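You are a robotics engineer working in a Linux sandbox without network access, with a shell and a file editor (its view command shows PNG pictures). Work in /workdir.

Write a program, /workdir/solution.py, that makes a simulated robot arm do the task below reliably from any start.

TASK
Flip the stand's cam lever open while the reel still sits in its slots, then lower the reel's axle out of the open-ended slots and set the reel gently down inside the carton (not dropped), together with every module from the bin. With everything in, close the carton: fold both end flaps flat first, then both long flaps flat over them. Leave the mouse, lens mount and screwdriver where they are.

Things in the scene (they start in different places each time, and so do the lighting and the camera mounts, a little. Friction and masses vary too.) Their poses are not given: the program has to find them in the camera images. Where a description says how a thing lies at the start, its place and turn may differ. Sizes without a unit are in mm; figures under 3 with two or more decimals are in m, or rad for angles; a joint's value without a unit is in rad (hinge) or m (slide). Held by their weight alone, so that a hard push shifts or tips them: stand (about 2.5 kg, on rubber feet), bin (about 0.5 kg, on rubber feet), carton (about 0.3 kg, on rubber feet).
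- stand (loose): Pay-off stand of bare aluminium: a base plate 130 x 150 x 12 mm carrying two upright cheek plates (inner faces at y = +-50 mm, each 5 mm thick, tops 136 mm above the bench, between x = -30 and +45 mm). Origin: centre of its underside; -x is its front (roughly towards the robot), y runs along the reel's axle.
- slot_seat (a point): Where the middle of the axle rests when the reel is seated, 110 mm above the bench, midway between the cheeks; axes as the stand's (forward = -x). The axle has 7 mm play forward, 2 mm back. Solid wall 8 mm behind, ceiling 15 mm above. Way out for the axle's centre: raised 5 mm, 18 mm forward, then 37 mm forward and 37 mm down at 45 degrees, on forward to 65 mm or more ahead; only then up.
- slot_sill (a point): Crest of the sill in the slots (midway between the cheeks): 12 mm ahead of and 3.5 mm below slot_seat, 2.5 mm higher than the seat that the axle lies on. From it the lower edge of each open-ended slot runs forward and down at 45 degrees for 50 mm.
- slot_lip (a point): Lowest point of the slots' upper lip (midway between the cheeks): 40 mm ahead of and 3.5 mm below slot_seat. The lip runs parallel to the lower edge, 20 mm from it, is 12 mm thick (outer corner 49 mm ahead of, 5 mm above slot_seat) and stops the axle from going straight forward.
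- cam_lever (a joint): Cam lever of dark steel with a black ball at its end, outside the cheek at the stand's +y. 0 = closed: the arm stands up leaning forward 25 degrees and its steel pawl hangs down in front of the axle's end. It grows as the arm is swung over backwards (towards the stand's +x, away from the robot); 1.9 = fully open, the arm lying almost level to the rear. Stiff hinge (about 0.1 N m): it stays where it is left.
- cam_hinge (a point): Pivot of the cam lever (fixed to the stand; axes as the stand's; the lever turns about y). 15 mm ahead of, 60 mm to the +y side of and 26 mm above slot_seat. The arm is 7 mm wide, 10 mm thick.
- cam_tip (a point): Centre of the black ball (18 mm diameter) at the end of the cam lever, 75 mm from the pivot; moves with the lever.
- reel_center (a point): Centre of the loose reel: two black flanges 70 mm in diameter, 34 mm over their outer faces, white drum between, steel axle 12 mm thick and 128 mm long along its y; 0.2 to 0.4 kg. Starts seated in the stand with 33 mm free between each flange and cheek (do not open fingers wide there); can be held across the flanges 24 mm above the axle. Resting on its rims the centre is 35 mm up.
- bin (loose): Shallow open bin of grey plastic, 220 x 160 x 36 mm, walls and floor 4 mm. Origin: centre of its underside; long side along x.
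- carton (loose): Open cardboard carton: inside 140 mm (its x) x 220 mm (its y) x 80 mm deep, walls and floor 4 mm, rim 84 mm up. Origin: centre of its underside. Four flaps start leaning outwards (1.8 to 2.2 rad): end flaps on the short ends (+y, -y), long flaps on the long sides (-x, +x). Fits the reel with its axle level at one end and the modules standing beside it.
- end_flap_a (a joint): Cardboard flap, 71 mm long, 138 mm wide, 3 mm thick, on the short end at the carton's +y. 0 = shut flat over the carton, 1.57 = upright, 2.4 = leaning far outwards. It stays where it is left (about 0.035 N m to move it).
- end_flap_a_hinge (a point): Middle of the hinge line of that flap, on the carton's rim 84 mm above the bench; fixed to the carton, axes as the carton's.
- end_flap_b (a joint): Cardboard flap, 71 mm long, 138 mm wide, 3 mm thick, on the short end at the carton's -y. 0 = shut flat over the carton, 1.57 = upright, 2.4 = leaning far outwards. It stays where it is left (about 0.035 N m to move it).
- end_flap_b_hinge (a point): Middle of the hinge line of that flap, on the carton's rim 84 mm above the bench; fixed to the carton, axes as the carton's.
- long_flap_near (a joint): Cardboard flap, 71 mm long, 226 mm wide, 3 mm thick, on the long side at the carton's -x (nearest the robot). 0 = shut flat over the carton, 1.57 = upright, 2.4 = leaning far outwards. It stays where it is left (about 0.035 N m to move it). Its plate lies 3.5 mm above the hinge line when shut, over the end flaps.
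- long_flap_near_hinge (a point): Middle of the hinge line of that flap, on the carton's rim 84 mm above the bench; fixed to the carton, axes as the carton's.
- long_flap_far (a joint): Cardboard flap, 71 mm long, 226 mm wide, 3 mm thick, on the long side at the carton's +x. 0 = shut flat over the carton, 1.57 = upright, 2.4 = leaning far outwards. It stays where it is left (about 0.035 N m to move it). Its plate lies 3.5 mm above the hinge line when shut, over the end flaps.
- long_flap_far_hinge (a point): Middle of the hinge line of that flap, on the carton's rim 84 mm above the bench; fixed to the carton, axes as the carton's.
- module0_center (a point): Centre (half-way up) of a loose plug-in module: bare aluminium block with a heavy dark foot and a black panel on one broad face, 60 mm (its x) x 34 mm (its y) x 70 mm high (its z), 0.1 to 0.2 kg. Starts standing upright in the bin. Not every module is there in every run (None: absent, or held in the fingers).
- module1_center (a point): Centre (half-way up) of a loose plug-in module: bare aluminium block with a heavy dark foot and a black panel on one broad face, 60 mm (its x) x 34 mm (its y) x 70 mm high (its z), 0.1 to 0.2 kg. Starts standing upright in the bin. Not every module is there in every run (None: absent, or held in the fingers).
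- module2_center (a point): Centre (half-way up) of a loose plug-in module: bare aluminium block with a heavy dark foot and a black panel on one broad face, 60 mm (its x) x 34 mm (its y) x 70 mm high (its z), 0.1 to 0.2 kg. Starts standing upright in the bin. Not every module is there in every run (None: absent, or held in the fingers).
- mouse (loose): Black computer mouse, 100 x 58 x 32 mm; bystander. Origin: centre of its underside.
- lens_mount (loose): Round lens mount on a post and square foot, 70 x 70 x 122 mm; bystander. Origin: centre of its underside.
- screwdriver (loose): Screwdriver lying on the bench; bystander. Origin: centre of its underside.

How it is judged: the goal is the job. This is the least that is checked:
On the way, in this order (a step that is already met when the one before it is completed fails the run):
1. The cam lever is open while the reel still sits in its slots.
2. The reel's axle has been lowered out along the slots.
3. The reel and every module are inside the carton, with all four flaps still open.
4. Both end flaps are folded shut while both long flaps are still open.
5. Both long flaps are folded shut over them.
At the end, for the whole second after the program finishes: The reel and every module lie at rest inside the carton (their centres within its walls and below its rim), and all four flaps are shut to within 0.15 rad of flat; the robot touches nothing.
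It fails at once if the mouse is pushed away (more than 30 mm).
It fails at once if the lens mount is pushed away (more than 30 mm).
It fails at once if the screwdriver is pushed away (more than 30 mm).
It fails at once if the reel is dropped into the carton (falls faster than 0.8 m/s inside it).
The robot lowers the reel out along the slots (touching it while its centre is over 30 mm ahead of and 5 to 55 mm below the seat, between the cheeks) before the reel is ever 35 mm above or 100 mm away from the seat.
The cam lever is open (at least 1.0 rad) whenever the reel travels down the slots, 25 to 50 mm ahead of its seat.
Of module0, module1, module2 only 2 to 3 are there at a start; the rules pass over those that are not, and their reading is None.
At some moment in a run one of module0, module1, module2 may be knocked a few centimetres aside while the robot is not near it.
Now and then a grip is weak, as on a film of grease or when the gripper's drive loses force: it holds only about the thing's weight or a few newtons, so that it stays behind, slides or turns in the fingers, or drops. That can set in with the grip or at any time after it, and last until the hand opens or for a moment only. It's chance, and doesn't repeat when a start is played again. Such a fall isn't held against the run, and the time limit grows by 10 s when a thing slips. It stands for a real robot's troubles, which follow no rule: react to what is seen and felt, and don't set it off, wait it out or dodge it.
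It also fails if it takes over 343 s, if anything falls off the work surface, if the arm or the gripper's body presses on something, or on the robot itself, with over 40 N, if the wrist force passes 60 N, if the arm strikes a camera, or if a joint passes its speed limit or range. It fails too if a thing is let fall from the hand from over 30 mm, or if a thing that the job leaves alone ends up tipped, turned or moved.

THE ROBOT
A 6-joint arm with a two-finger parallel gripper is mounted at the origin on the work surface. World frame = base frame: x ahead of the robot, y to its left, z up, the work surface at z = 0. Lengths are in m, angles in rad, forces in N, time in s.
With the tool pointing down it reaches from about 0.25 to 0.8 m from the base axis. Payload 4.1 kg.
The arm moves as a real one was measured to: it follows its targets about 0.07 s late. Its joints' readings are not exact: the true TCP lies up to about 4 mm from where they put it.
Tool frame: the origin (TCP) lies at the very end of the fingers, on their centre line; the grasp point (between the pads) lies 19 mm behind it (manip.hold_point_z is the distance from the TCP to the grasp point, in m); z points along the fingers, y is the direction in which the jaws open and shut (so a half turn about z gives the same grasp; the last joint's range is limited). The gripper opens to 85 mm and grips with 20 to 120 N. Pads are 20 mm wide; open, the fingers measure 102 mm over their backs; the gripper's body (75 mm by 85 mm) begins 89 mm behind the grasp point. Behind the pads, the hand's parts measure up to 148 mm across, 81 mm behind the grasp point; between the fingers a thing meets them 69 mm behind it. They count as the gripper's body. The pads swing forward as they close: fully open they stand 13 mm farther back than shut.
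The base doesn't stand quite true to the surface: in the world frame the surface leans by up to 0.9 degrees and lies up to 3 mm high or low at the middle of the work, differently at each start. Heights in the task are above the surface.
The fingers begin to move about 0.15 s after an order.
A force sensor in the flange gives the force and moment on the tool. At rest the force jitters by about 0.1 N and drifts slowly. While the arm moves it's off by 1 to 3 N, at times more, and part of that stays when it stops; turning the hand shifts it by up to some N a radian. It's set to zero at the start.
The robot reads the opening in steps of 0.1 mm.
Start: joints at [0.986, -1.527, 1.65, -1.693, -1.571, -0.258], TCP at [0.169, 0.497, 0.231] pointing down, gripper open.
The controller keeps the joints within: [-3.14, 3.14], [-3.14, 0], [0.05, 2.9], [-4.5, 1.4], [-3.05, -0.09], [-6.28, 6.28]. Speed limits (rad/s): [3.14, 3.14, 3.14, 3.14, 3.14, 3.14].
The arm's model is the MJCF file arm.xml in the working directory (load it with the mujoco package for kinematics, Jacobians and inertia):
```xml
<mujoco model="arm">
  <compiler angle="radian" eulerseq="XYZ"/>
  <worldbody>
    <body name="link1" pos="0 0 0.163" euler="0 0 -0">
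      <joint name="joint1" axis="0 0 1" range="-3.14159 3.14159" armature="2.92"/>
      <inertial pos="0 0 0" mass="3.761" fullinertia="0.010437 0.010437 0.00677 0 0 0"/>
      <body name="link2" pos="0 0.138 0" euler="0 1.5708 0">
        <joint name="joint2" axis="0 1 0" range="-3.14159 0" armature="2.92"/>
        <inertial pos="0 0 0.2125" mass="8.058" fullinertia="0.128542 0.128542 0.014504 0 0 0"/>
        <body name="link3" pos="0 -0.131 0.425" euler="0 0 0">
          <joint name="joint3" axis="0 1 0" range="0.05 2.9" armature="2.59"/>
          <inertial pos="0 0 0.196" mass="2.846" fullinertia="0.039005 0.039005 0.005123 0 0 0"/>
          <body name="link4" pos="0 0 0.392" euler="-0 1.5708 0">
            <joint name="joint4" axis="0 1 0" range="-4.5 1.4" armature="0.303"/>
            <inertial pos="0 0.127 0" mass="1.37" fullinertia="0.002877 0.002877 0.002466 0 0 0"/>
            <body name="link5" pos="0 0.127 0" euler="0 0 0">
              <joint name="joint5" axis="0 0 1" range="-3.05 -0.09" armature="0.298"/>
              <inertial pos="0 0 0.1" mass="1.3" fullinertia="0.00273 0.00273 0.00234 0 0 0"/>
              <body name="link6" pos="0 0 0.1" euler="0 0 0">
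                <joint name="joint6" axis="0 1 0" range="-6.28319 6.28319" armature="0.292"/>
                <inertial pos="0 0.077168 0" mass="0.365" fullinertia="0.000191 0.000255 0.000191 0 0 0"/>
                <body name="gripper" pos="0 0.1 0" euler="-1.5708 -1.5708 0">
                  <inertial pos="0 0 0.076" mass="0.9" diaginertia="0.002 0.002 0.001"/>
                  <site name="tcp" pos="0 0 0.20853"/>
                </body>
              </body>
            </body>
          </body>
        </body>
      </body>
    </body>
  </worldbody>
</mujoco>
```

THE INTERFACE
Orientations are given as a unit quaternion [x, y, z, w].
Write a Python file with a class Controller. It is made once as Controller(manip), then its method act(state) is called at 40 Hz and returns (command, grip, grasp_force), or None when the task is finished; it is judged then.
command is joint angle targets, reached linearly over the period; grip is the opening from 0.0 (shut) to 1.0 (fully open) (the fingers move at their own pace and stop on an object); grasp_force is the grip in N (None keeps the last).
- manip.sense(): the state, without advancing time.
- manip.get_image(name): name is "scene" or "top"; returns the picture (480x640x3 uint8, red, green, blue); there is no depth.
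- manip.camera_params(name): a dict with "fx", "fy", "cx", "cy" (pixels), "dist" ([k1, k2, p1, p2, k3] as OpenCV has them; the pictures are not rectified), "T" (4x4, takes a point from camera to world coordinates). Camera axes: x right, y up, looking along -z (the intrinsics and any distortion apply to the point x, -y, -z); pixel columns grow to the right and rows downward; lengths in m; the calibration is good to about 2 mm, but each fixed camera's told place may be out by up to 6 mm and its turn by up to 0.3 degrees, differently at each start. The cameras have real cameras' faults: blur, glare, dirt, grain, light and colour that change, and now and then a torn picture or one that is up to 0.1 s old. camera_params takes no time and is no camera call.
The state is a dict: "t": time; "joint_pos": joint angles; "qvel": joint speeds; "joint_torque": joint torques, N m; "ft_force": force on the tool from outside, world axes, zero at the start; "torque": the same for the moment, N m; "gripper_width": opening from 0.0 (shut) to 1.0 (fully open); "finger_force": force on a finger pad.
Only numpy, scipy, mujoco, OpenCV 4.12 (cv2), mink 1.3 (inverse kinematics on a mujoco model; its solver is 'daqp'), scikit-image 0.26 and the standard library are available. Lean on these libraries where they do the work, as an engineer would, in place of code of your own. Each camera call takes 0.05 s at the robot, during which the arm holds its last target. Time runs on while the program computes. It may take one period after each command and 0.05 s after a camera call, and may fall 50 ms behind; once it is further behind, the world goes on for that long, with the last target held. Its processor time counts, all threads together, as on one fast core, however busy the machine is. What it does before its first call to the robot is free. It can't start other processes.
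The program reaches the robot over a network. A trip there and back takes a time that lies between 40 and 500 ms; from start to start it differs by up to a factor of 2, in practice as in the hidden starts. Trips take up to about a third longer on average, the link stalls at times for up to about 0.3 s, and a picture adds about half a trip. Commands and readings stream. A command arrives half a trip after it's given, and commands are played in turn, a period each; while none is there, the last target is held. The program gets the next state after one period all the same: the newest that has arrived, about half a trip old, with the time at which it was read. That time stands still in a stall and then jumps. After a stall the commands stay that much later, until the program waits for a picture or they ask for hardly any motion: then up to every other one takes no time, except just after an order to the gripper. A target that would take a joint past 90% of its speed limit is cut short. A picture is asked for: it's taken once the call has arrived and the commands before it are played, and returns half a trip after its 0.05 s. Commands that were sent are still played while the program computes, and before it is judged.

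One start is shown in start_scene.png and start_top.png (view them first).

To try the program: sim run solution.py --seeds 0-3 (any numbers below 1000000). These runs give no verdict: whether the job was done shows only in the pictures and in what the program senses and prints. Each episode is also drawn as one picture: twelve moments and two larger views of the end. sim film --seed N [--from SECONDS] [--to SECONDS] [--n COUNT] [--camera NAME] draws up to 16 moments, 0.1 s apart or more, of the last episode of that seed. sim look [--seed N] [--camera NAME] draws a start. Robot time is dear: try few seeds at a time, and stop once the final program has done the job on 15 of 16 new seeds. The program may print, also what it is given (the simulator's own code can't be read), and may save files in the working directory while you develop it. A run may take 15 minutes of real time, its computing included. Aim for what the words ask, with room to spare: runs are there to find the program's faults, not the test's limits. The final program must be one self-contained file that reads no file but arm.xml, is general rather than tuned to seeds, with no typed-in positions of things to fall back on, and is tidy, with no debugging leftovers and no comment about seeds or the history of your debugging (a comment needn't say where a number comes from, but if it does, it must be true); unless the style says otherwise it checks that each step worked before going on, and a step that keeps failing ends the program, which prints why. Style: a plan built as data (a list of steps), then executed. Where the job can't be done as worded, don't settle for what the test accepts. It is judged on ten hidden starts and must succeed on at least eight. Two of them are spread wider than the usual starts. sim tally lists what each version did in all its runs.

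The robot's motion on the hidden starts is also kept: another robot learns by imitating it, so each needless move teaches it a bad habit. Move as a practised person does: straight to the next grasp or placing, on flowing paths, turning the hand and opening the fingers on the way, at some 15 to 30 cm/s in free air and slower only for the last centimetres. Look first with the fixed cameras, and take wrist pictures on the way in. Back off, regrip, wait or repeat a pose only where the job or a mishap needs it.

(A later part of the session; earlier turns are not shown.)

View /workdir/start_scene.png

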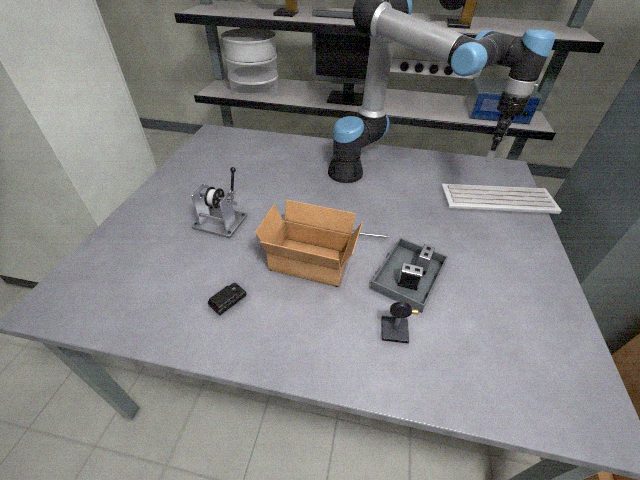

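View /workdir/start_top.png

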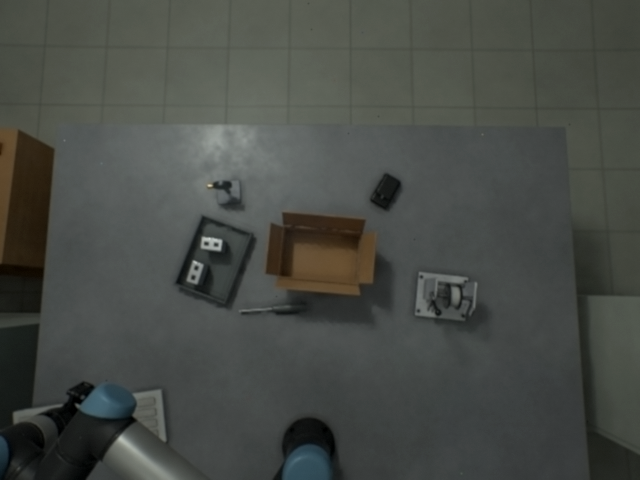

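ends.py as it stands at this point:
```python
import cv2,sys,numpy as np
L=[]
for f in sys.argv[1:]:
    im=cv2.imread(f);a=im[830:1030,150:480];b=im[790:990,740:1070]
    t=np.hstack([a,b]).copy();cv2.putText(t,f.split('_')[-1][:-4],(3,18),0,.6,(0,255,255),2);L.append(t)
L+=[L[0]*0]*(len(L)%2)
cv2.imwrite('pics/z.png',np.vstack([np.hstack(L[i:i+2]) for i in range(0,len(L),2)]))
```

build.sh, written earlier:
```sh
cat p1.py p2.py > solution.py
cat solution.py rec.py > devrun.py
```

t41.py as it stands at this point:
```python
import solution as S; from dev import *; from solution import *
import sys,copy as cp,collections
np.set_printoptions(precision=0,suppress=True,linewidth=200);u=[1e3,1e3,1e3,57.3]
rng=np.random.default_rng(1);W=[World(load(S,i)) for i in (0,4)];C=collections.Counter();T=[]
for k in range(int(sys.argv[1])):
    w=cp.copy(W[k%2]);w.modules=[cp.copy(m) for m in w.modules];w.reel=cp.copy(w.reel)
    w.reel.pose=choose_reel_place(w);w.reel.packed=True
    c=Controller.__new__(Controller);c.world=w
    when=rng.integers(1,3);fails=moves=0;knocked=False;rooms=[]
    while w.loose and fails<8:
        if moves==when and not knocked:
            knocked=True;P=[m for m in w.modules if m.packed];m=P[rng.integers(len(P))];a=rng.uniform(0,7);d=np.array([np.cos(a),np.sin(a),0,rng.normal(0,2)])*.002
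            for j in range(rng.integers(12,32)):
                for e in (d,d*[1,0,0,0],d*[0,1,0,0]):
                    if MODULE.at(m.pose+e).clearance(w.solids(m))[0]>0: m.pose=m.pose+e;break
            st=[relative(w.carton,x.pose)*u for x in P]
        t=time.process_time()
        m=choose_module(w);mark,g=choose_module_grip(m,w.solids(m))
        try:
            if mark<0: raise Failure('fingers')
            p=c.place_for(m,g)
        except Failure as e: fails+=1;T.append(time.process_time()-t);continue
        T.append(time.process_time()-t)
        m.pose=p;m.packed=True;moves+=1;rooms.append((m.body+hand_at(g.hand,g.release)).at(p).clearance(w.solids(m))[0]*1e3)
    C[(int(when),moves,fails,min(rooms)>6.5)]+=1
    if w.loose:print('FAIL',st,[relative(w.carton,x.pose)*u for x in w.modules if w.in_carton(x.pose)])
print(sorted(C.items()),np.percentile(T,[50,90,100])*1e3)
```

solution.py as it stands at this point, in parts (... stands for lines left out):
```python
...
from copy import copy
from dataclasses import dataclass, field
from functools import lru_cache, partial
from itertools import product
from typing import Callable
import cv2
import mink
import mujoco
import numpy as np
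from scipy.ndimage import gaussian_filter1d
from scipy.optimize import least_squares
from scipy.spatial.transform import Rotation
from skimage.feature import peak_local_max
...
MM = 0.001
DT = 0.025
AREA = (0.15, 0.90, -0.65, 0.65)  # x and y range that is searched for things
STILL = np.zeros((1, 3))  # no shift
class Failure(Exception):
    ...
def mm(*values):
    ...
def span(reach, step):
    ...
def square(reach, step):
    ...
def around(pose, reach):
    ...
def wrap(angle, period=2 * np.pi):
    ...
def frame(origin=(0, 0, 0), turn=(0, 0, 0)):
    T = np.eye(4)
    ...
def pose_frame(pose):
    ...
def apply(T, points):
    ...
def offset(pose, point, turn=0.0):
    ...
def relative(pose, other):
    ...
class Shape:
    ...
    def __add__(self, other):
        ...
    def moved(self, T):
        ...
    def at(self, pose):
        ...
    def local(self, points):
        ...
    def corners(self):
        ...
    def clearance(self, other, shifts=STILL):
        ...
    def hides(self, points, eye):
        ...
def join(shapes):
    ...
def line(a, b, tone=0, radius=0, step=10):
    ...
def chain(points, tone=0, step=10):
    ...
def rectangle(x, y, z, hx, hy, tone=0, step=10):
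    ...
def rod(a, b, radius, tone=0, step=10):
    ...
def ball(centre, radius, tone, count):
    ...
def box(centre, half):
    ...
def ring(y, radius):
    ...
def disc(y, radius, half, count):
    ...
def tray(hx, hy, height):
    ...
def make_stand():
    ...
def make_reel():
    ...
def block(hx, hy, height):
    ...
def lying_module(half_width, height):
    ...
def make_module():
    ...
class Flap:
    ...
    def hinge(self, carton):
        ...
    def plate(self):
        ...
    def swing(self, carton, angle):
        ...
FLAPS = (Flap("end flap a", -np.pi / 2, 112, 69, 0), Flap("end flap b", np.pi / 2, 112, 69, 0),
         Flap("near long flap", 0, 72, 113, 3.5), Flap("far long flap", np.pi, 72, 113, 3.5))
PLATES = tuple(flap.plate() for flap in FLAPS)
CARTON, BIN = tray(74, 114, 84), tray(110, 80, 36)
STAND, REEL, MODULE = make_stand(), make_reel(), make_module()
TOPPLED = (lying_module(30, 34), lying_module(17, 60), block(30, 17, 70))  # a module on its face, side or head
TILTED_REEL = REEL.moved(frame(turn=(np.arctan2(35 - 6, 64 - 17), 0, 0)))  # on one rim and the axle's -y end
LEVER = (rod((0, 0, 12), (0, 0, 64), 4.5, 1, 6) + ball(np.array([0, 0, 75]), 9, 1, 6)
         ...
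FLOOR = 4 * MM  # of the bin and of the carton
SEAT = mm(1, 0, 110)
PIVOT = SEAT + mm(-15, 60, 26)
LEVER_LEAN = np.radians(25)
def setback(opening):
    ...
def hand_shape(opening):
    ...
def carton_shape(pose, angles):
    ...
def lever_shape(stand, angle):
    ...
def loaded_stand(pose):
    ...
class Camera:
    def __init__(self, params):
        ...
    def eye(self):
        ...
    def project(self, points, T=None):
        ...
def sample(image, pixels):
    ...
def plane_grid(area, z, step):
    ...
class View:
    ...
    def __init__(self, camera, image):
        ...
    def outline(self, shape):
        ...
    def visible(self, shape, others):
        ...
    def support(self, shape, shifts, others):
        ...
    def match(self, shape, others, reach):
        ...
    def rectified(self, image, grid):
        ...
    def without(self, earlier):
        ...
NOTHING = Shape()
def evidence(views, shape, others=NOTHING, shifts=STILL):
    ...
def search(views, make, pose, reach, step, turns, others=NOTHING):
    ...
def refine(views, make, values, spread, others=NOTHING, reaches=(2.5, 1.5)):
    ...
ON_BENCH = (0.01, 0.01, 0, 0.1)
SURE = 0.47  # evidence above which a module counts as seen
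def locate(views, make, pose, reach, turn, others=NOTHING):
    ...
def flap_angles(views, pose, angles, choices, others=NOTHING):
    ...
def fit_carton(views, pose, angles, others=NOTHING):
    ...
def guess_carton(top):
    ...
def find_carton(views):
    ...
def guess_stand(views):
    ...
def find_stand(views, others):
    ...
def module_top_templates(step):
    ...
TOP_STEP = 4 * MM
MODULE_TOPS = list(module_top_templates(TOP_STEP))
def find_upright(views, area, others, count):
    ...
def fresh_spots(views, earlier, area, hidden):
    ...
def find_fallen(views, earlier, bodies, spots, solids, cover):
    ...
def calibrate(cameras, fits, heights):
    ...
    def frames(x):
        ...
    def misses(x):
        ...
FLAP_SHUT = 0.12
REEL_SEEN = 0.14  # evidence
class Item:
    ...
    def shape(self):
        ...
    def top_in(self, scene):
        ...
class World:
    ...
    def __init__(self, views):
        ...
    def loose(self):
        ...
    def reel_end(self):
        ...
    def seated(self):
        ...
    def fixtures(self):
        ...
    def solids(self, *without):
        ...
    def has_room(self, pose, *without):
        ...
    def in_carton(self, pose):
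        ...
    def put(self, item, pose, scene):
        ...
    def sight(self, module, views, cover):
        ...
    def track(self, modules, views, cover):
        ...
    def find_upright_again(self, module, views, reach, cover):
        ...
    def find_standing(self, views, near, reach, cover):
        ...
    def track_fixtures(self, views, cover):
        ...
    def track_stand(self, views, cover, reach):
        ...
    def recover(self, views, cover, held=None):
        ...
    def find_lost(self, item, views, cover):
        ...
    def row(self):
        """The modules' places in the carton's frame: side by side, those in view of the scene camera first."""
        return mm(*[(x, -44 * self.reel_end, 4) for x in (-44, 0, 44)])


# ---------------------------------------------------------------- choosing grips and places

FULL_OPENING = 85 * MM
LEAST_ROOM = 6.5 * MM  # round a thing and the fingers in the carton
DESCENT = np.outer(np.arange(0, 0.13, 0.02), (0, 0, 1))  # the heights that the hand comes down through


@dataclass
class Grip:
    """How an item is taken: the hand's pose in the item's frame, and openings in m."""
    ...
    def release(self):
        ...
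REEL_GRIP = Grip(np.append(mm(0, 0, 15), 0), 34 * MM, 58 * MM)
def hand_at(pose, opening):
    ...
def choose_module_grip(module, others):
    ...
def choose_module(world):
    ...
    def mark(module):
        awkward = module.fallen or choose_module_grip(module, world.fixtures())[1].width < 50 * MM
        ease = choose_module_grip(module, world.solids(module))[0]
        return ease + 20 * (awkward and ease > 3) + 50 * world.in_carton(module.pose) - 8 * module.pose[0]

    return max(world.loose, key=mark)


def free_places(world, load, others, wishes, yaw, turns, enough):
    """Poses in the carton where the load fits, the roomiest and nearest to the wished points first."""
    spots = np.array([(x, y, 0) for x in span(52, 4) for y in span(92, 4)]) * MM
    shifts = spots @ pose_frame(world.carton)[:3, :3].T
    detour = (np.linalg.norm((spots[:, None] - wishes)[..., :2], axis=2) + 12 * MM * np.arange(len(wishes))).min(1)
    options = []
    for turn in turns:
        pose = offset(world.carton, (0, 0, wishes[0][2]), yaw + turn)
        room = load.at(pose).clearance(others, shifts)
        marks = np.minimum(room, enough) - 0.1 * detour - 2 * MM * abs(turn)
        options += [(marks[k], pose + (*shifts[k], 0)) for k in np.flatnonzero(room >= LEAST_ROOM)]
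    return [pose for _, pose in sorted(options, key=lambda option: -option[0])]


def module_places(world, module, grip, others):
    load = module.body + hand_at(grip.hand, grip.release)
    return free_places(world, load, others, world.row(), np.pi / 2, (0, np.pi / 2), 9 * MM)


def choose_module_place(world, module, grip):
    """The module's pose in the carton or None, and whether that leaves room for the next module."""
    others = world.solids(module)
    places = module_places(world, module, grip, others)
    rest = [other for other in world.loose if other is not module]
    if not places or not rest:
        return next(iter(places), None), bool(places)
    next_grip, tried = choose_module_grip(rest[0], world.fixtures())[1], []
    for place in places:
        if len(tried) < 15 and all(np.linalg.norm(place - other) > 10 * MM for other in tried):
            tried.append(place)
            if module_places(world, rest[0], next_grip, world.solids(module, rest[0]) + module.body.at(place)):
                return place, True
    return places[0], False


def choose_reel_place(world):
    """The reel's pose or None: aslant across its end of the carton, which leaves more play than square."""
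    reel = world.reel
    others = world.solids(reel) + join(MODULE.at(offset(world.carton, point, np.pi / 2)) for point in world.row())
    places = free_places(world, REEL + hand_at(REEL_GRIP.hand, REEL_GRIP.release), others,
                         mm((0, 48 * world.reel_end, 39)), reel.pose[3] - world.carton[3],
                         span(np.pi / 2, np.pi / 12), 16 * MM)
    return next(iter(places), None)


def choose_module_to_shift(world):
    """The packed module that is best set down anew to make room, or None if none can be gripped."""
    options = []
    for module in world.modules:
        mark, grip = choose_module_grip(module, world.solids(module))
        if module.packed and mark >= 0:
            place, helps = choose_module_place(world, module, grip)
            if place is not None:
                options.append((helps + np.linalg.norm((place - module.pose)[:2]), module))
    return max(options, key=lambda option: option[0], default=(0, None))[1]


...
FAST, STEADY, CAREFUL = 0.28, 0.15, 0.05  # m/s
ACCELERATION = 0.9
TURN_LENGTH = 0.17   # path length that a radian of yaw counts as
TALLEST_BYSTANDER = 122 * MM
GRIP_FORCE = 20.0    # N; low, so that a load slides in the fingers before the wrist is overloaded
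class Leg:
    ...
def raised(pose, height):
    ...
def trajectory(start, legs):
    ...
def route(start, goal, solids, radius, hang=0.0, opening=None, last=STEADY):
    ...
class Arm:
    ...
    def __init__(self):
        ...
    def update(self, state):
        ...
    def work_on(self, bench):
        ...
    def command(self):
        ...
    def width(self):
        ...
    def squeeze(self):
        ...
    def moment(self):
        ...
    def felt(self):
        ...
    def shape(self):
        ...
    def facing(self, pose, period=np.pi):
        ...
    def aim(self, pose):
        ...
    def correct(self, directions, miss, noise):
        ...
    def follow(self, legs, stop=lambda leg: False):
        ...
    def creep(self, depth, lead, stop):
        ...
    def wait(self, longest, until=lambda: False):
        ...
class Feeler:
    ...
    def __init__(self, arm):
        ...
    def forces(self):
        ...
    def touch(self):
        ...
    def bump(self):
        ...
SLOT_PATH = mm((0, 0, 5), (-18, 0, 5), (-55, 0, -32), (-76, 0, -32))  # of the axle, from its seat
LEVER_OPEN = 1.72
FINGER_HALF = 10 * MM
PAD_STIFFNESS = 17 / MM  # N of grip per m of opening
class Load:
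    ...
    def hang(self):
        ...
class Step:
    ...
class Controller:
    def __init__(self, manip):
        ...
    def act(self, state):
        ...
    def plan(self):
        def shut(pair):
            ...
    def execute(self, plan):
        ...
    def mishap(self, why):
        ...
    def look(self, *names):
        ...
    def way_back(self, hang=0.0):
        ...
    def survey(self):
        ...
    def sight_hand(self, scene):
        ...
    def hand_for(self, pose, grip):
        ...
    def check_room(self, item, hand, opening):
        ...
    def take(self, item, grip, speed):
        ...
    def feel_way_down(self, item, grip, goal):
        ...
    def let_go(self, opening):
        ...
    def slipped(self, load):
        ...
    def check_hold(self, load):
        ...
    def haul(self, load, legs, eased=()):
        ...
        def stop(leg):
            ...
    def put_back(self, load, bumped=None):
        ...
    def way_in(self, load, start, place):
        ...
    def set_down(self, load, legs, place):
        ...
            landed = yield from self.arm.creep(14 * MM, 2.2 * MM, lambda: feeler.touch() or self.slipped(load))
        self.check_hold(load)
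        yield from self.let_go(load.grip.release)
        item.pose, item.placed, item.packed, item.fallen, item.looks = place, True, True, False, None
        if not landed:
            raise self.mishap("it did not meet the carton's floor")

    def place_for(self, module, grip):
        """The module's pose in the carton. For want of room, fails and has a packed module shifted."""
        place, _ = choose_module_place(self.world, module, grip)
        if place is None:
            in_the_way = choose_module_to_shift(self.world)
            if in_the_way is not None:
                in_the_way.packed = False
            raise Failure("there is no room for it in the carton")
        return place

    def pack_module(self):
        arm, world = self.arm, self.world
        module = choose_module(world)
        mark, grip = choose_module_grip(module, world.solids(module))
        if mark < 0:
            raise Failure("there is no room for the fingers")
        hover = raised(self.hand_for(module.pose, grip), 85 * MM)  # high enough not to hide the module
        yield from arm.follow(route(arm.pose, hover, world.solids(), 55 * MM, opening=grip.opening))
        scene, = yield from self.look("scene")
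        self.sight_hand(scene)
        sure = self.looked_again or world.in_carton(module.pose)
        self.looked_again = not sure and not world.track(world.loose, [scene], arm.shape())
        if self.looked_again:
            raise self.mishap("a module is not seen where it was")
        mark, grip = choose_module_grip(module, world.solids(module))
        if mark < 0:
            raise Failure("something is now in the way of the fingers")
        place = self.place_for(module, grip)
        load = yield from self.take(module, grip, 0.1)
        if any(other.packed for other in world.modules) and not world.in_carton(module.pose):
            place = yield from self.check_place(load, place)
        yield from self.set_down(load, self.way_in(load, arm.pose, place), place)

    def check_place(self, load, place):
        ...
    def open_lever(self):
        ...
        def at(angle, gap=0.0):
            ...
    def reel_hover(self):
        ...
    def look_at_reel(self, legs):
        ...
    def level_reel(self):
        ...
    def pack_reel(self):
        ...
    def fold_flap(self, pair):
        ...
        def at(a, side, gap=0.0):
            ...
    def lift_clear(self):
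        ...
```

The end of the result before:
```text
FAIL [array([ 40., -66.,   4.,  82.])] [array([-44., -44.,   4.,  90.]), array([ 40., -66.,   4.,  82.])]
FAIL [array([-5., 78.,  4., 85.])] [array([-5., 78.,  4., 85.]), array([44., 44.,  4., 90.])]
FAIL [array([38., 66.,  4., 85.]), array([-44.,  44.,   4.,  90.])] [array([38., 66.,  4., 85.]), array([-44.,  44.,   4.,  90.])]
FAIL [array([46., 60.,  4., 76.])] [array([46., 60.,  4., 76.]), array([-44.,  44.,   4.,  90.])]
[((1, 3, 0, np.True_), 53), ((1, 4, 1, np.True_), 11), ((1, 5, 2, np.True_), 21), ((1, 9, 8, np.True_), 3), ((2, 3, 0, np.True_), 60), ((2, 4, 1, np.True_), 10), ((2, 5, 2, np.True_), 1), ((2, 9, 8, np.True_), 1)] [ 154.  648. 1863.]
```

```bash
cd /workdir && export OMP_NUM_THREADS=1 OPENBLAS_NUM_THREADS=1; sed -i 's/m.pose=p;m.packed=True;moves+=1;/m.pose=p;m.packed=True;moves+=1;H.append((w.modules.index(m),relative(w.carton,p)*u));/; s/knocked=False;rooms=\[\]/knocked=False;rooms=[];H=[]/' t41.py; sed -i 's/^    if w.loose:print/    if moves==5:print(st,*H)\n    if w.loose:print/' t41.py; python t41.py 60 | sed 's/array//g'
```

```text
[([-23.,  77.,   4.,  96.])] (1, ([ 0., 44.,  4., 90.])) (2, ([44., 44.,  4., 90.])) (1, ([-24.,  44.,   4.,  90.])) (1, ([ 0., 44.,  4., 90.])) (0, ([-44.,  44.,   4.,  90.]))
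[([-18.,  78.,   4.,  91.])] (1, ([ 0., 44.,  4., 90.])) (2, ([44., 44.,  4., 90.])) (1, ([-24.,  44.,   4.,  90.])) (1, ([ 0., 44.,  4., 90.])) (0, ([-44.,  44.,   4.,  90.]))
[([-11., -78.,   4.,  86.])] (2, ([  0., -44.,   4.,  90.])) (0, ([ 44., -44.,   4.,  90.])) (2, ([-20., -44.,   4.,  90.])) (2, ([  0., -44.,   4.,  90.])) (1, ([-44., -44.,   4.,  90.]))
FAIL [([ 40., -66.,   4.,  82.])] [([-44., -44.,   4.,  90.]), ([ 40., -66.,   4.,  82.])]
[([-18.,  66.,   4.,  89.])] (1, ([ 0., 44.,  4., 90.])) (2, ([44., 44.,  4., 90.])) (1, ([-24.,  44.,   4.,  90.])) (1, ([ 0., 44.,  4., 90.])) (0, ([-44.,  44.,   4.,  90.]))
FAIL [([-5., 78.,  4., 85.])] [([-5., 78.,  4., 85.]), ([44., 44.,  4., 90.])]
[([-36., -55.,   4.,  91.])] (2, ([  0., -44.,   4.,  90.])) (0, ([  8., -44.,   4.,  90.])) (2, ([-44., -44.,   4.,  90.])) (0, ([  0., -44.,   4.,  90.])) (1, ([ 44., -44.,   4.,  90.]))
[((1, 3, 0, np.True_), 20), ((1, 4, 1, np.True_), 4), ((1, 5, 2, np.True_), 5), ((1, 9, 8, np.True_), 2), ((2, 3, 0, np.True_), 25), ((2, 4, 1, np.True_), 4)] [ 148.  575. 1423.]
```

```bash
cd /workdir && export OMP_NUM_THREADS=1 OPENBLAS_NUM_THREADS=1; python - <<'E'
s=open('p2.py').read()
def rep(a,b):
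    global s
    assert s.count(a)==1,(s.count(a),a); s=s.replace(a,b)
rep('LEAST_ROOM = 6.5 * MM  # round a thing and the fingers in the carton','SAFE_ROOM, TIGHT_ROOM = 6.5 * MM, 3.5 * MM  # round a thing and the fingers in the carton')
rep('wishes, yaw, turns, enough):','wishes, yaw, turns, least, enough):')
rep('room >= LEAST_ROOM','room >= least')
rep('def module_places(world, module, grip, others):','def module_places(world, module, grip, others, least=SAFE_ROOM):')
rep('(0, np.pi / 2), 9 * MM)','(0, np.pi / 2), least, 9 * MM)')
rep('span(np.pi / 2, np.pi / 12), 16 * MM)','span(np.pi / 2, np.pi / 12), TIGHT_ROOM, 16 * MM)')
rep('''            if place is not None:
                options.append((helps''','''            if place is not None and np.linalg.norm((place - module.pose)[:2]) > 5 * MM:
                options.append((helps''')
rep('or None if none can be gripped.','or None if none can be shifted.')
a=s.index('    def place_for');b=s.index('    def pack_module')
s=s[:a]+'''    def place_for(self, module, grip):
        """The module's pose in the carton.

        For want of room it fails and has a packed module shifted, or else takes a tight fit.
        """
        world = self.world
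        place, _ = choose_module_place(world, module, grip)
        if place is not None:
            return place
        if in_the_way := choose_module_to_shift(world):
            in_the_way.packed = False
            raise Failure("a packed module has to be shifted to make room")
        if tight := module_places(world, module, grip, world.solids(module), TIGHT_ROOM):
            return tight[0]
        raise Failure("there is no room for it in the carton")

'''+s[b:]
open('p2.py','w').write(s)
E
sh build.sh; python t41.py 200 | sed 's/array//g' | grep -v '^\[(\[' ; awk 'length>120' solution.py; python fake.py 0 4 10 23 | grep -v Done
```

```text
FAIL [([-35., -64.,   4.,  93.])] [([ 12., -44.,   4.,  90.]), ([-35., -64.,   4.,  93.])]
FAIL [([-33.,  67.,   4.,  90.])] [([-33.,  67.,   4.,  90.]), ([12., 44.,  4., 90.])]
[((1, 2, 8, np.True_), 2), ((1, 3, 0, np.False_), 5), ((1, 3, 0, np.True_), 66), ((1, 4, 1, np.True_), 15), ((1, 5, 2, np.True_), 21), ((2, 3, 0, np.False_), 1), ((2, 3, 0, np.True_), 78), ((2, 4, 1, np.True_), 11), ((2, 5, 2, np.True_), 1)] [ 150.  702. 2538.]
0 46.4 vmax 1.21 [3.76, 0.48, 0.07, 0.2, 0.04, 0.19, 0.08] [44. 44.  4. 90.] [ 0. 44.  4. 90.] [-44.  44.   4.  90.] [  0. -48.  39.  46.] 11
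4 48.075 vmax 0.95 [2.78, 0.42, 0.06, 0.15, 0.04, 0.13, 0.05, 0.11] [-44. -44.   4.  90.] [ 44. -44.   4.  90.] [  0. -44.   4.  90.] [  0.  48.  39. -47.] 11
10 38.2 vmax 1.34 [2.3, 0.26, 0.04, 0.17, 0.08] [  0. -44.   4.  90.] [-44. -44.   4.  90.] [  0.  48.  39. -60.] 11
23 42.5 vmax 1.34 [2.46, 0.48, 0.06, 0.12, 0.06, 0.13, 0.05, 0.08] [ 44. -44.   4.  90.] [  0. -44.   4.  90.] [-44. -48.   4.  90.] [  0.  48.  39. -56.] 11
```

```bash
cd /workdir && export OMP_NUM_THREADS=1 OPENBLAS_NUM_THREADS=1; python - <<'E'
s=open('p2.py').read()
a='''    return places[0], False
'''
assert a in s
s=s.replace(a,'''    ends = world.row()[[0, -1]]  # of the row: most out of the way of the module that will have to be shifted
    return min(places, key=lambda place: np.linalg.norm(ends - relative(world.carton, place)[:3], axis=1).min()), False
''')
open('p2.py','w').write(s)
E
sh build.sh; awk 'length>120' solution.py; python t41.py 200 | sed 's/array//g' | grep -v '^\[(\['
```

```text
[((1, 3, 0, np.False_), 6), ((1, 3, 0, np.True_), 66), ((1, 4, 1, np.False_), 17), ((1, 4, 1, np.True_), 18), ((1, 5, 2, np.True_), 2), ((2, 3, 0, np.False_), 1), ((2, 3, 0, np.True_), 78), ((2, 4, 1, np.False_), 1), ((2, 4, 1, np.True_), 11)] [ 144.  738. 2126.]
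```

```bash
cd /workdir && export OMP_NUM_THREADS=1 OPENBLAS_NUM_THREADS=1; sed -i 's/if moves==5:print(st,\*H)/if moves==4 and min(rooms)<6.5:print(st,*H,np.array(rooms))/' t41.py; python t41.py 60 | sed 's/array//g'
```

```text
[([-23.,  77.,   4.,  96.])] (1, ([ 0., 44.,  4., 90.])) (2, ([44., 44.,  4., 90.])) (1, ([-32.,  44.,   4., 180.])) (0, ([-20.,  88.,   4., 180.])) [13.  9.  8.  4.]
[([-18.,  78.,   4.,  91.])] (1, ([ 0., 44.,  4., 90.])) (2, ([44., 44.,  4., 90.])) (1, ([-32.,  44.,   4., 180.])) (0, ([-20.,  88.,   4., 180.])) [13.  9.  8.  4.]
[([-11., -78.,   4.,  86.])] (2, ([  0., -44.,   4.,  90.])) (0, ([ 44., -44.,   4.,  90.])) (2, ([-32., -44.,   4., 180.])) (1, ([-16., -88.,   4., 180.])) [13.  9.  8.  4.]
[([-18.,  66.,   4.,  89.])] (1, ([ 0., 44.,  4., 90.])) (2, ([44., 44.,  4., 90.])) (1, ([-32.,  44.,   4., 180.])) (0, ([-20.,  88.,   4., 180.])) [13.  9.  8.  4.]
[((1, 3, 0, np.False_), 2), ((1, 3, 0, np.True_), 20), ((1, 4, 1, np.False_), 4), ((1, 4, 1, np.True_), 5), ((2, 3, 0, np.True_), 25), ((2, 4, 1, np.True_), 4)] [ 142.  648. 1867.]
```

```bash
cd /workdir && export OMP_NUM_THREADS=1 OPENBLAS_NUM_THREADS=1; python - <<'E'
s=open('p2.py').read()
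a='''    ends = world.row()[[0, -1]]'''
s=s.replace(a,'''    if world.in_carton(module.pose):
        return places[0], False
'''+a)
open('p2.py','w').write(s)
E
sh build.sh; python t41.py 200 | sed 's/array//g' | tail -4
# forced in-carton trouble on the robot: first module is set 24 mm off its row place, so the third cannot fit
cat devrun.py > dG.py; cat >> dG.py <<'E'
_G=Controller
class Controller(_G):
    n=0
    def place_for(s,m,g):
        p=super().place_for(m,g)
        if not any(x.packed for x in s.world.modules) and not s.n:
            s.n=1;return offset(s.world.carton,mm(-18,-48*s.world.reel_end,4),np.pi/2)
        print('  place',np.round(relative(s.world.carton,p)*[1e3,1e3,1e3,57.3]));return p
E
(sim run dG.py --seeds 12 & sim run solution.py --seeds 139; wait) | tee b.txt | grep -v " miss \|drawn"; python ends.py $(grep -o '/workdir/pics/.*png' b.txt)
```

View /workdir/pics/z.png

```text
FAIL [([-35., -64.,   4.,  93.])] [([ 12., -44.,   4.,  90.]), ([-35., -64.,   4.,  93.])]
FAIL [([-33.,  67.,   4.,  90.])] [([-33.,  67.,   4.,  90.]), ([12., 44.,  4., 90.])]
[((1, 3, 0, np.False_), 5), ((1, 3, 0, np.True_), 66), ((1, 3, 8, np.True_), 2), ((1, 4, 1, np.True_), 18), ((1, 5, 2, np.True_), 18), ((2, 3, 0, np.False_), 1), ((2, 3, 0, np.True_), 78), ((2, 4, 1, np.True_), 11), ((2, 5, 2, np.True_), 1)] [ 145.  688. 2031.]
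seed 139: ran (66.25 s, 2.16 s of it while the program computed)
  peaks (forces smoothed over 0.04 s; joint_speed as a share of its limit): {'wrist_N': 19.72, 'joint_speed': 0.35}
  printed:
    30.5 s: a module has moved in the carton
    Done: the carton is packed and shut.
1 run
seed 12: ran (76.58 s, 1.61 s of it while the program computed)
  peaks (forces smoothed over 0.04 s; joint_speed as a share of its limit): {'wrist_N': 18.34, 'joint_speed': 0.35}
  printed:
    runs/8040799485
    18.8 s, pack the modules: something is now in the way of the fingers
      place [44. 44.  4. 90.]
    39.3 s, pack the modules: a packed module has to be shifted to make room
      place [-44.  52.   4.  90.]
    44.2 s, pack the modules: it stayed behind
      place [-44.  52.   4.  90.]
      place [-0. 44.  4. 90.]
    Done: the carton is packed and shut.
1 run
```

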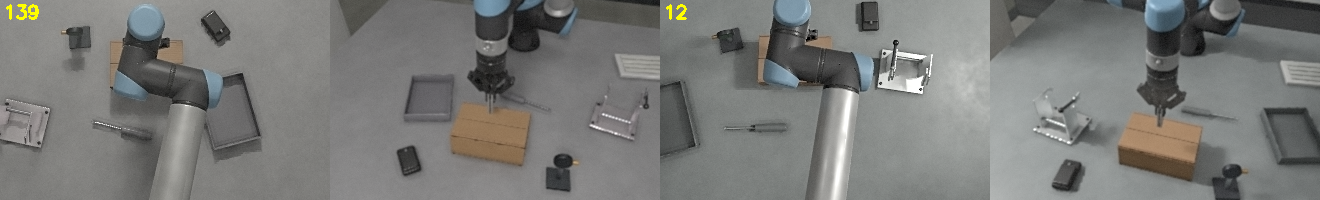

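```bash
cd /workdir && export OMP_NUM_THREADS=1 OPENBLAS_NUM_THREADS=1; python - <<'E'
s=open('p2.py').read()
def rep(a,b):
    global s
    assert s.count(a)==1,(s.count(a),a); s=s.replace(a,b)
rep('''            if place is not None and np.linalg.norm((place - module.pose)[:2]) > 5 * MM:
                options.append((helps + np.linalg.norm((place - module.pose)[:2]), module))
''','''            astray = np.linalg.norm(world.row() - relative(world.carton, module.pose)[:3], axis=1).min()
            if helps or (place is not None and astray > 10 * MM):
                options.append((helps + astray, module))
''')
open('p2.py','w').write(s)
E
sh build.sh; python t41.py 300 | sed 's/array//g' | tail -4; awk 'length>120' solution.py; grep -n "^def choose_module_place" -A52 solution.py
```

```text
[((1, 3, 0, np.False_), 6), ((1, 3, 0, np.True_), 100), ((1, 4, 1, np.True_), 30), ((1, 5, 2, np.True_), 23), ((2, 3, 0, np.False_), 1), ((2, 3, 0, np.True_), 118), ((2, 4, 1, np.True_), 21), ((2, 5, 2, np.True_), 1)] [ 141.  573. 1633.]
914:def choose_module_place(world, module, grip):
915-    """The module's pose in the carton or None, and whether that leaves room for the next module."""
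916-    others = world.solids(module)
917-    places = module_places(world, module, grip, others)
918-    rest = [other for other in world.loose if other is not module]
919-    if not places or not rest:
920-        return next(iter(places), None), bool(places)
921-    next_grip, tried = choose_module_grip(rest[0], world.fixtures())[1], []
922-    for place in places:
923-        if len(tried) < 15 and all(np.linalg.norm(place - other) > 10 * MM for other in tried):
924-            tried.append(place)
925-            if module_places(world, rest[0], next_grip, world.solids(module, rest[0]) + module.body.at(place)):
926-                return place, True
927-    if world.in_carton(module.pose):
928-        return places[0], False
929-    ends = world.row()[[0, -1]]  # of the row: most out of the way of the module that will have to be shifted
930-    return min(places, key=lambda place: np.linalg.norm(ends - relative(world.carton, place)[:3], axis=1).min()), False
931-
932-
933-def choose_reel_place(world):
934-    """The reel's pose or None: aslant across its end of the carton, which leaves more play than square."""
935-    reel = world.reel
936-    others = world.solids(reel) + join(MODULE.at(offset(world.carton, point, np.pi / 2)) for point in world.row())
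937-    places = free_places(world, REEL + hand_at(REEL_GRIP.hand, REEL_GRIP.release), others,
938-                         mm((0, 48 * world.reel_end, 39)), reel.pose[3] - world.carton[3],
939-                         span(np.pi / 2, np.pi / 12), TIGHT_ROOM, 16 * MM)
940-    return next(iter(places), None)
941-
942-
943-def choose_module_to_shift(world):
944-    """The packed module that is best set down anew to make room, or None if none can be shifted."""
945-    options = []
946-    for module in world.modules:
947-        mark, grip = choose_module_grip(module, world.solids(module))
948-        if module.packed and mark >= 0:
949-            place, helps = choose_module_place(world, module, grip)
950-            astray = np.linalg.norm(world.row() - relative(world.carton, module.pose)[:3], axis=1).min()
951-            if helps or (place is not None and astray > 10 * MM):
952-                options.append((helps + astray, module))
953-    return max(options, key=lambda option: option[0], default=(0, None))[1]
954-
955-
956-# ---------------------------------------------------------------- motion
957-
958-FAST, STEADY, CAREFUL = 0.28, 0.15, 0.05  # m/s
959-ACCELERATION = 0.9
960-TURN_LENGTH = 0.17   # path length that a radian of yaw counts as
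961-TALLEST_BYSTANDER = 122 * MM
962-GRIP_FORCE = 20.0    # N; low, so that a load slides in the fingers before the wrist is overloaded
963-
964-
965-@dataclass(eq=False)
966-class Leg:
```

```bash
cd /workdir && md5sum solution.py; sim run solution.py --seeds 140-147 | tee b5.txt | grep -v "drawn\|printed"; python ends.py $(grep -o '/workdir/pics/.*png' b5.txt)
```

View /workdir/pics/z.png

```text
230915df657bf0287056670ce401fc4d  solution.py
seed 140: ran (51.75 s, 2.02 s of it while the program computed)
  peaks (forces smoothed over 0.04 s; joint_speed as a share of its limit): {'wrist_N': 19.6, 'joint_speed': 0.45}
    Done: the carton is packed and shut.
seed 141: ran (50.98 s, 1.48 s of it while the program computed)
  peaks (forces smoothed over 0.04 s; joint_speed as a share of its limit): {'wrist_N': 19.89, 'joint_speed': 0.38}
    Done: the carton is packed and shut.
seed 142: ran (64.49 s, 1.92 s of it while the program computed)
  peaks (forces smoothed over 0.04 s; joint_speed as a share of its limit): {'wrist_N': 24.18, 'joint_speed': 0.36}
    21.9 s, pack the modules: it stayed behind
    Done: the carton is packed and shut.
seed 143: ran (58.03 s, 1.23 s of it while the program computed)
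  peaks (forces smoothed over 0.04 s; joint_speed as a share of its limit): {'wrist_N': 21.23, 'joint_speed': 0.3}
    Done: the carton is packed and shut.
seed 144: ran (51.19 s, 2.33 s of it while the program computed)
  peaks (forces smoothed over 0.04 s; joint_speed as a share of its limit): {'wrist_N': 21.51, 'joint_speed': 0.43}
    Done: the carton is packed and shut.
seed 145: ran (50.09 s, 1.6 s of it while the program computed)
  peaks (forces smoothed over 0.04 s; joint_speed as a share of its limit): {'wrist_N': 22.75, 'joint_speed': 0.49}
    Done: the carton is packed and shut.
seed 146: ran (50.03 s, 1.37 s of it while the program computed)
  peaks (forces smoothed over 0.04 s; joint_speed as a share of its limit): {'wrist_N': 23.82, 'joint_speed': 0.43}
    Done: the carton is packed and shut.
seed 147: ran (52.6 s, 2.1 s of it while the program computed)
  peaks (forces smoothed over 0.04 s; joint_speed as a share of its limit): {'wrist_N': 24.48, 'joint_speed': 0.25}
    Done: the carton is packed and shut.
8 run
```

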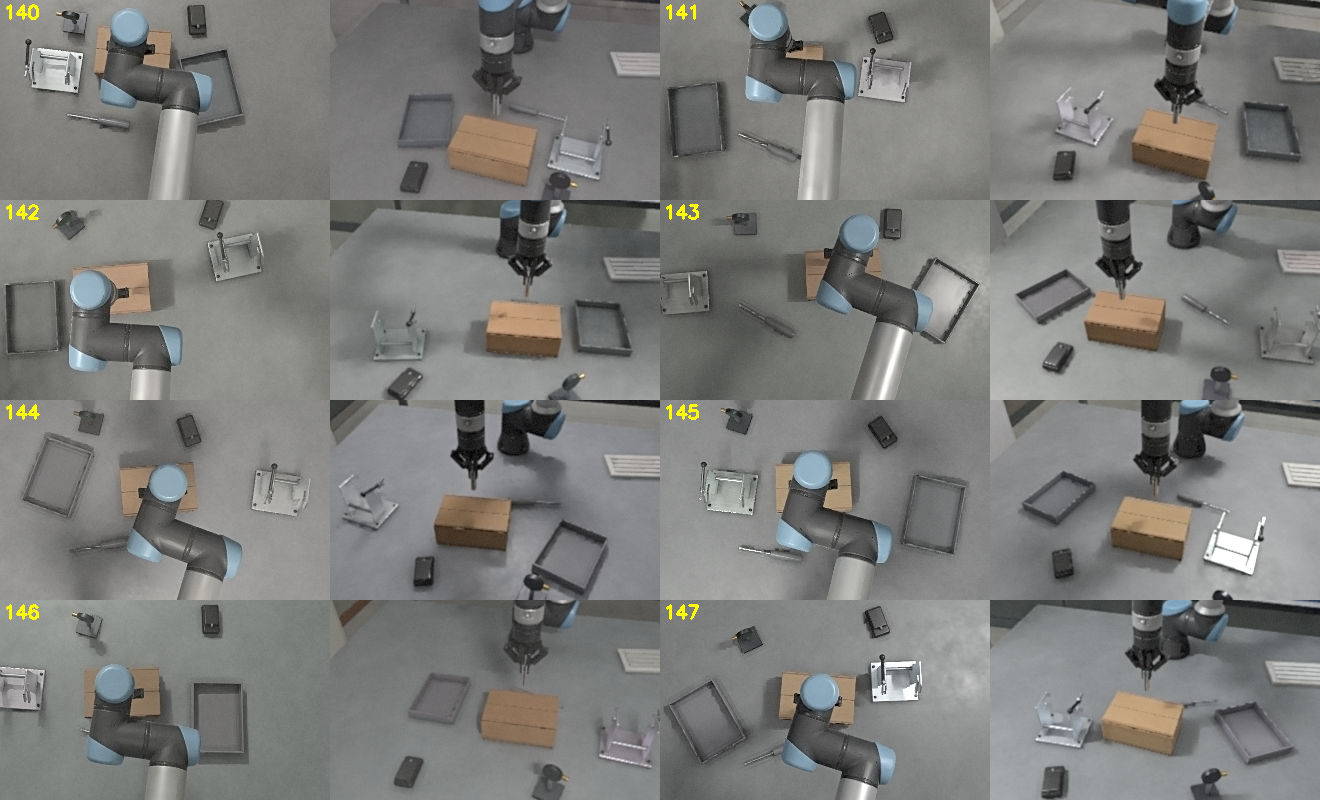

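```bash
cd /workdir && md5sum solution.py; sim run solution.py --seeds 148-155 | tee b6.txt | grep -v "drawn\|printed"; python ends.py $(grep -o '/workdir/pics/.*png' b6.txt); sim tally | tail -22
```

View /workdir/pics/z.png

```text
230915df657bf0287056670ce401fc4d  solution.py
seed 148: ran (50.85 s, 2.23 s of it while the program computed)
  peaks (forces smoothed over 0.04 s; joint_speed as a share of its limit): {'wrist_N': 23.75, 'joint_speed': 0.43}
    Done: the carton is packed and shut.
seed 149: ran (55.18 s, 1.32 s of it while the program computed)
  peaks (forces smoothed over 0.04 s; joint_speed as a share of its limit): {'wrist_N': 23.9, 'joint_speed': 0.5}
    20.2 s, pack the modules: it stayed behind
    Done: the carton is packed and shut.
seed 150: ran (58.95 s, 2.14 s of it while the program computed)
  peaks (forces smoothed over 0.04 s; joint_speed as a share of its limit): {'wrist_N': 21.03, 'joint_speed': 0.37}
    Done: the carton is packed and shut.
seed 151: ran (56.27 s, 1.99 s of it while the program computed)
  peaks (forces smoothed over 0.04 s; joint_speed as a share of its limit): {'wrist_N': 22.52, 'joint_speed': 0.3}
    32.1 s: a module has moved in the carton
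    Done: the carton is packed and shut.
seed 152: ran (53.57 s, 1.11 s of it while the program computed)
  peaks (forces smoothed over 0.04 s; joint_speed as a share of its limit): {'wrist_N': 17.92, 'joint_speed': 0.37}
    Done: the carton is packed and shut.
seed 153: ran (67.53 s, 2.69 s of it while the program computed)
  peaks (forces smoothed over 0.04 s; joint_speed as a share of its limit): {'wrist_N': 17.81, 'joint_speed': 0.34}
    40.3 s: a module has moved in the carton
    Done: the carton is packed and shut.
seed 154: ran (65.35 s, 1.93 s of it while the program computed)
  peaks (forces smoothed over 0.04 s; joint_speed as a share of its limit): {'wrist_N': 21.49, 'joint_speed': 0.34}
    21.7 s, pack the modules: it stayed behind
    Done: the carton is packed and shut.
seed 155: ran (49.64 s, 0.95 s of it while the program computed)
  peaks (forces smoothed over 0.04 s; joint_speed as a share of its limit): {'wrist_N': 21.25, 'joint_speed': 0.4}
    Done: the carton is packed and shut.
8 run
versions 1-22: 109 runs
version 23, solution.py: 8 runs, on seeds 108-115; peak wrist force 27 N, highest fall 0 mm, largest shift of a thing to be left alone 1 mm
version 24, devrun.py: 4 runs, on seeds 111,113-115; peak wrist force 23 N, highest fall 0 mm, largest shift of a thing to be left alone 1 mm
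version 25, solution.py: 8 runs, on seeds 116-123; peak wrist force 25 N, highest fall 0 mm, largest shift of a thing to be left alone 1 mm
version 26, dE.py: 1 runs, on seeds 117; peak wrist force 18 N, highest fall 0 mm, largest shift of a thing to be left alone 0 mm
version 27, solution.py: 9 runs, on seeds 117,124-131; peak wrist force 25 N, highest fall 0 mm, largest shift of a thing to be left alone 0 mm
version 28, devrun.py: 1 runs, on seeds 125; peak wrist force 22 N, highest fall 0 mm, largest shift of a thing to be left alone 0 mm
version 29, dD.py: 4 runs, on seeds 12-13,16,18; peak wrist force 62 N, highest fall 130 mm, largest shift of a thing to be left alone 0 mm
version 30, solution.py: 8 runs, on seeds 132-139; peak wrist force 25 N, highest fall 0 mm, largest shift of a thing to be left alone 0 mm
version 31, devrun.py: 1 runs, on seeds 139; peak wrist force 60 N, highest fall 0 mm, largest shift of a thing to be left alone 0 mm
version 32, solution.py: 1 runs, on seeds 139; peak wrist force 20 N, highest fall 0 mm, largest shift of a thing to be left alone 0 mm
version 33, dG.py: 1 runs, on seeds 12; peak wrist force 18 N, highest fall 0 mm, largest shift of a thing to be left alone 0 mm
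version 34, solution.py as it stands: 16 runs, on seeds 140-155; peak wrist force 24 N, highest fall 1 mm, largest shift of a thing to be left alone 0 mm
```

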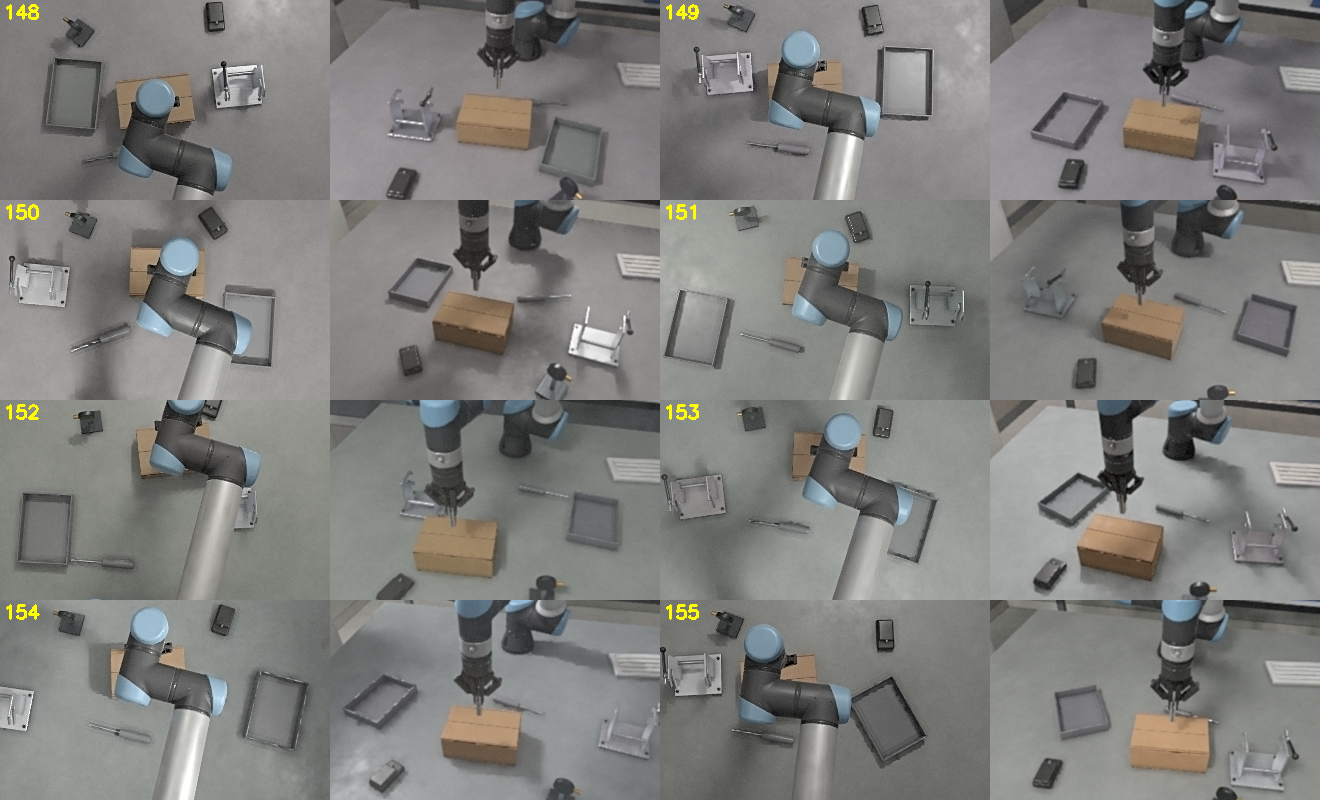

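```bash
cd /workdir && md5sum solution.py; wc -l solution.py; grep -nE "seed|pickle|open\(|TODO|print\(" solution.py
```

```text
230915df657bf0287056670ce401fc4d  solution.py
1612 solution.py
1255:                print(f"{self.arm.state['t']:.1f} s, {step.name}: {failure}")
1257:                    print(f"Stopped: could not {step.name}: {failure}.")
1259:        print("Done: the carton is packed and shut.")
1480:        print(f"{arm.state['t']:.1f} s: a module has moved in the carton")
```

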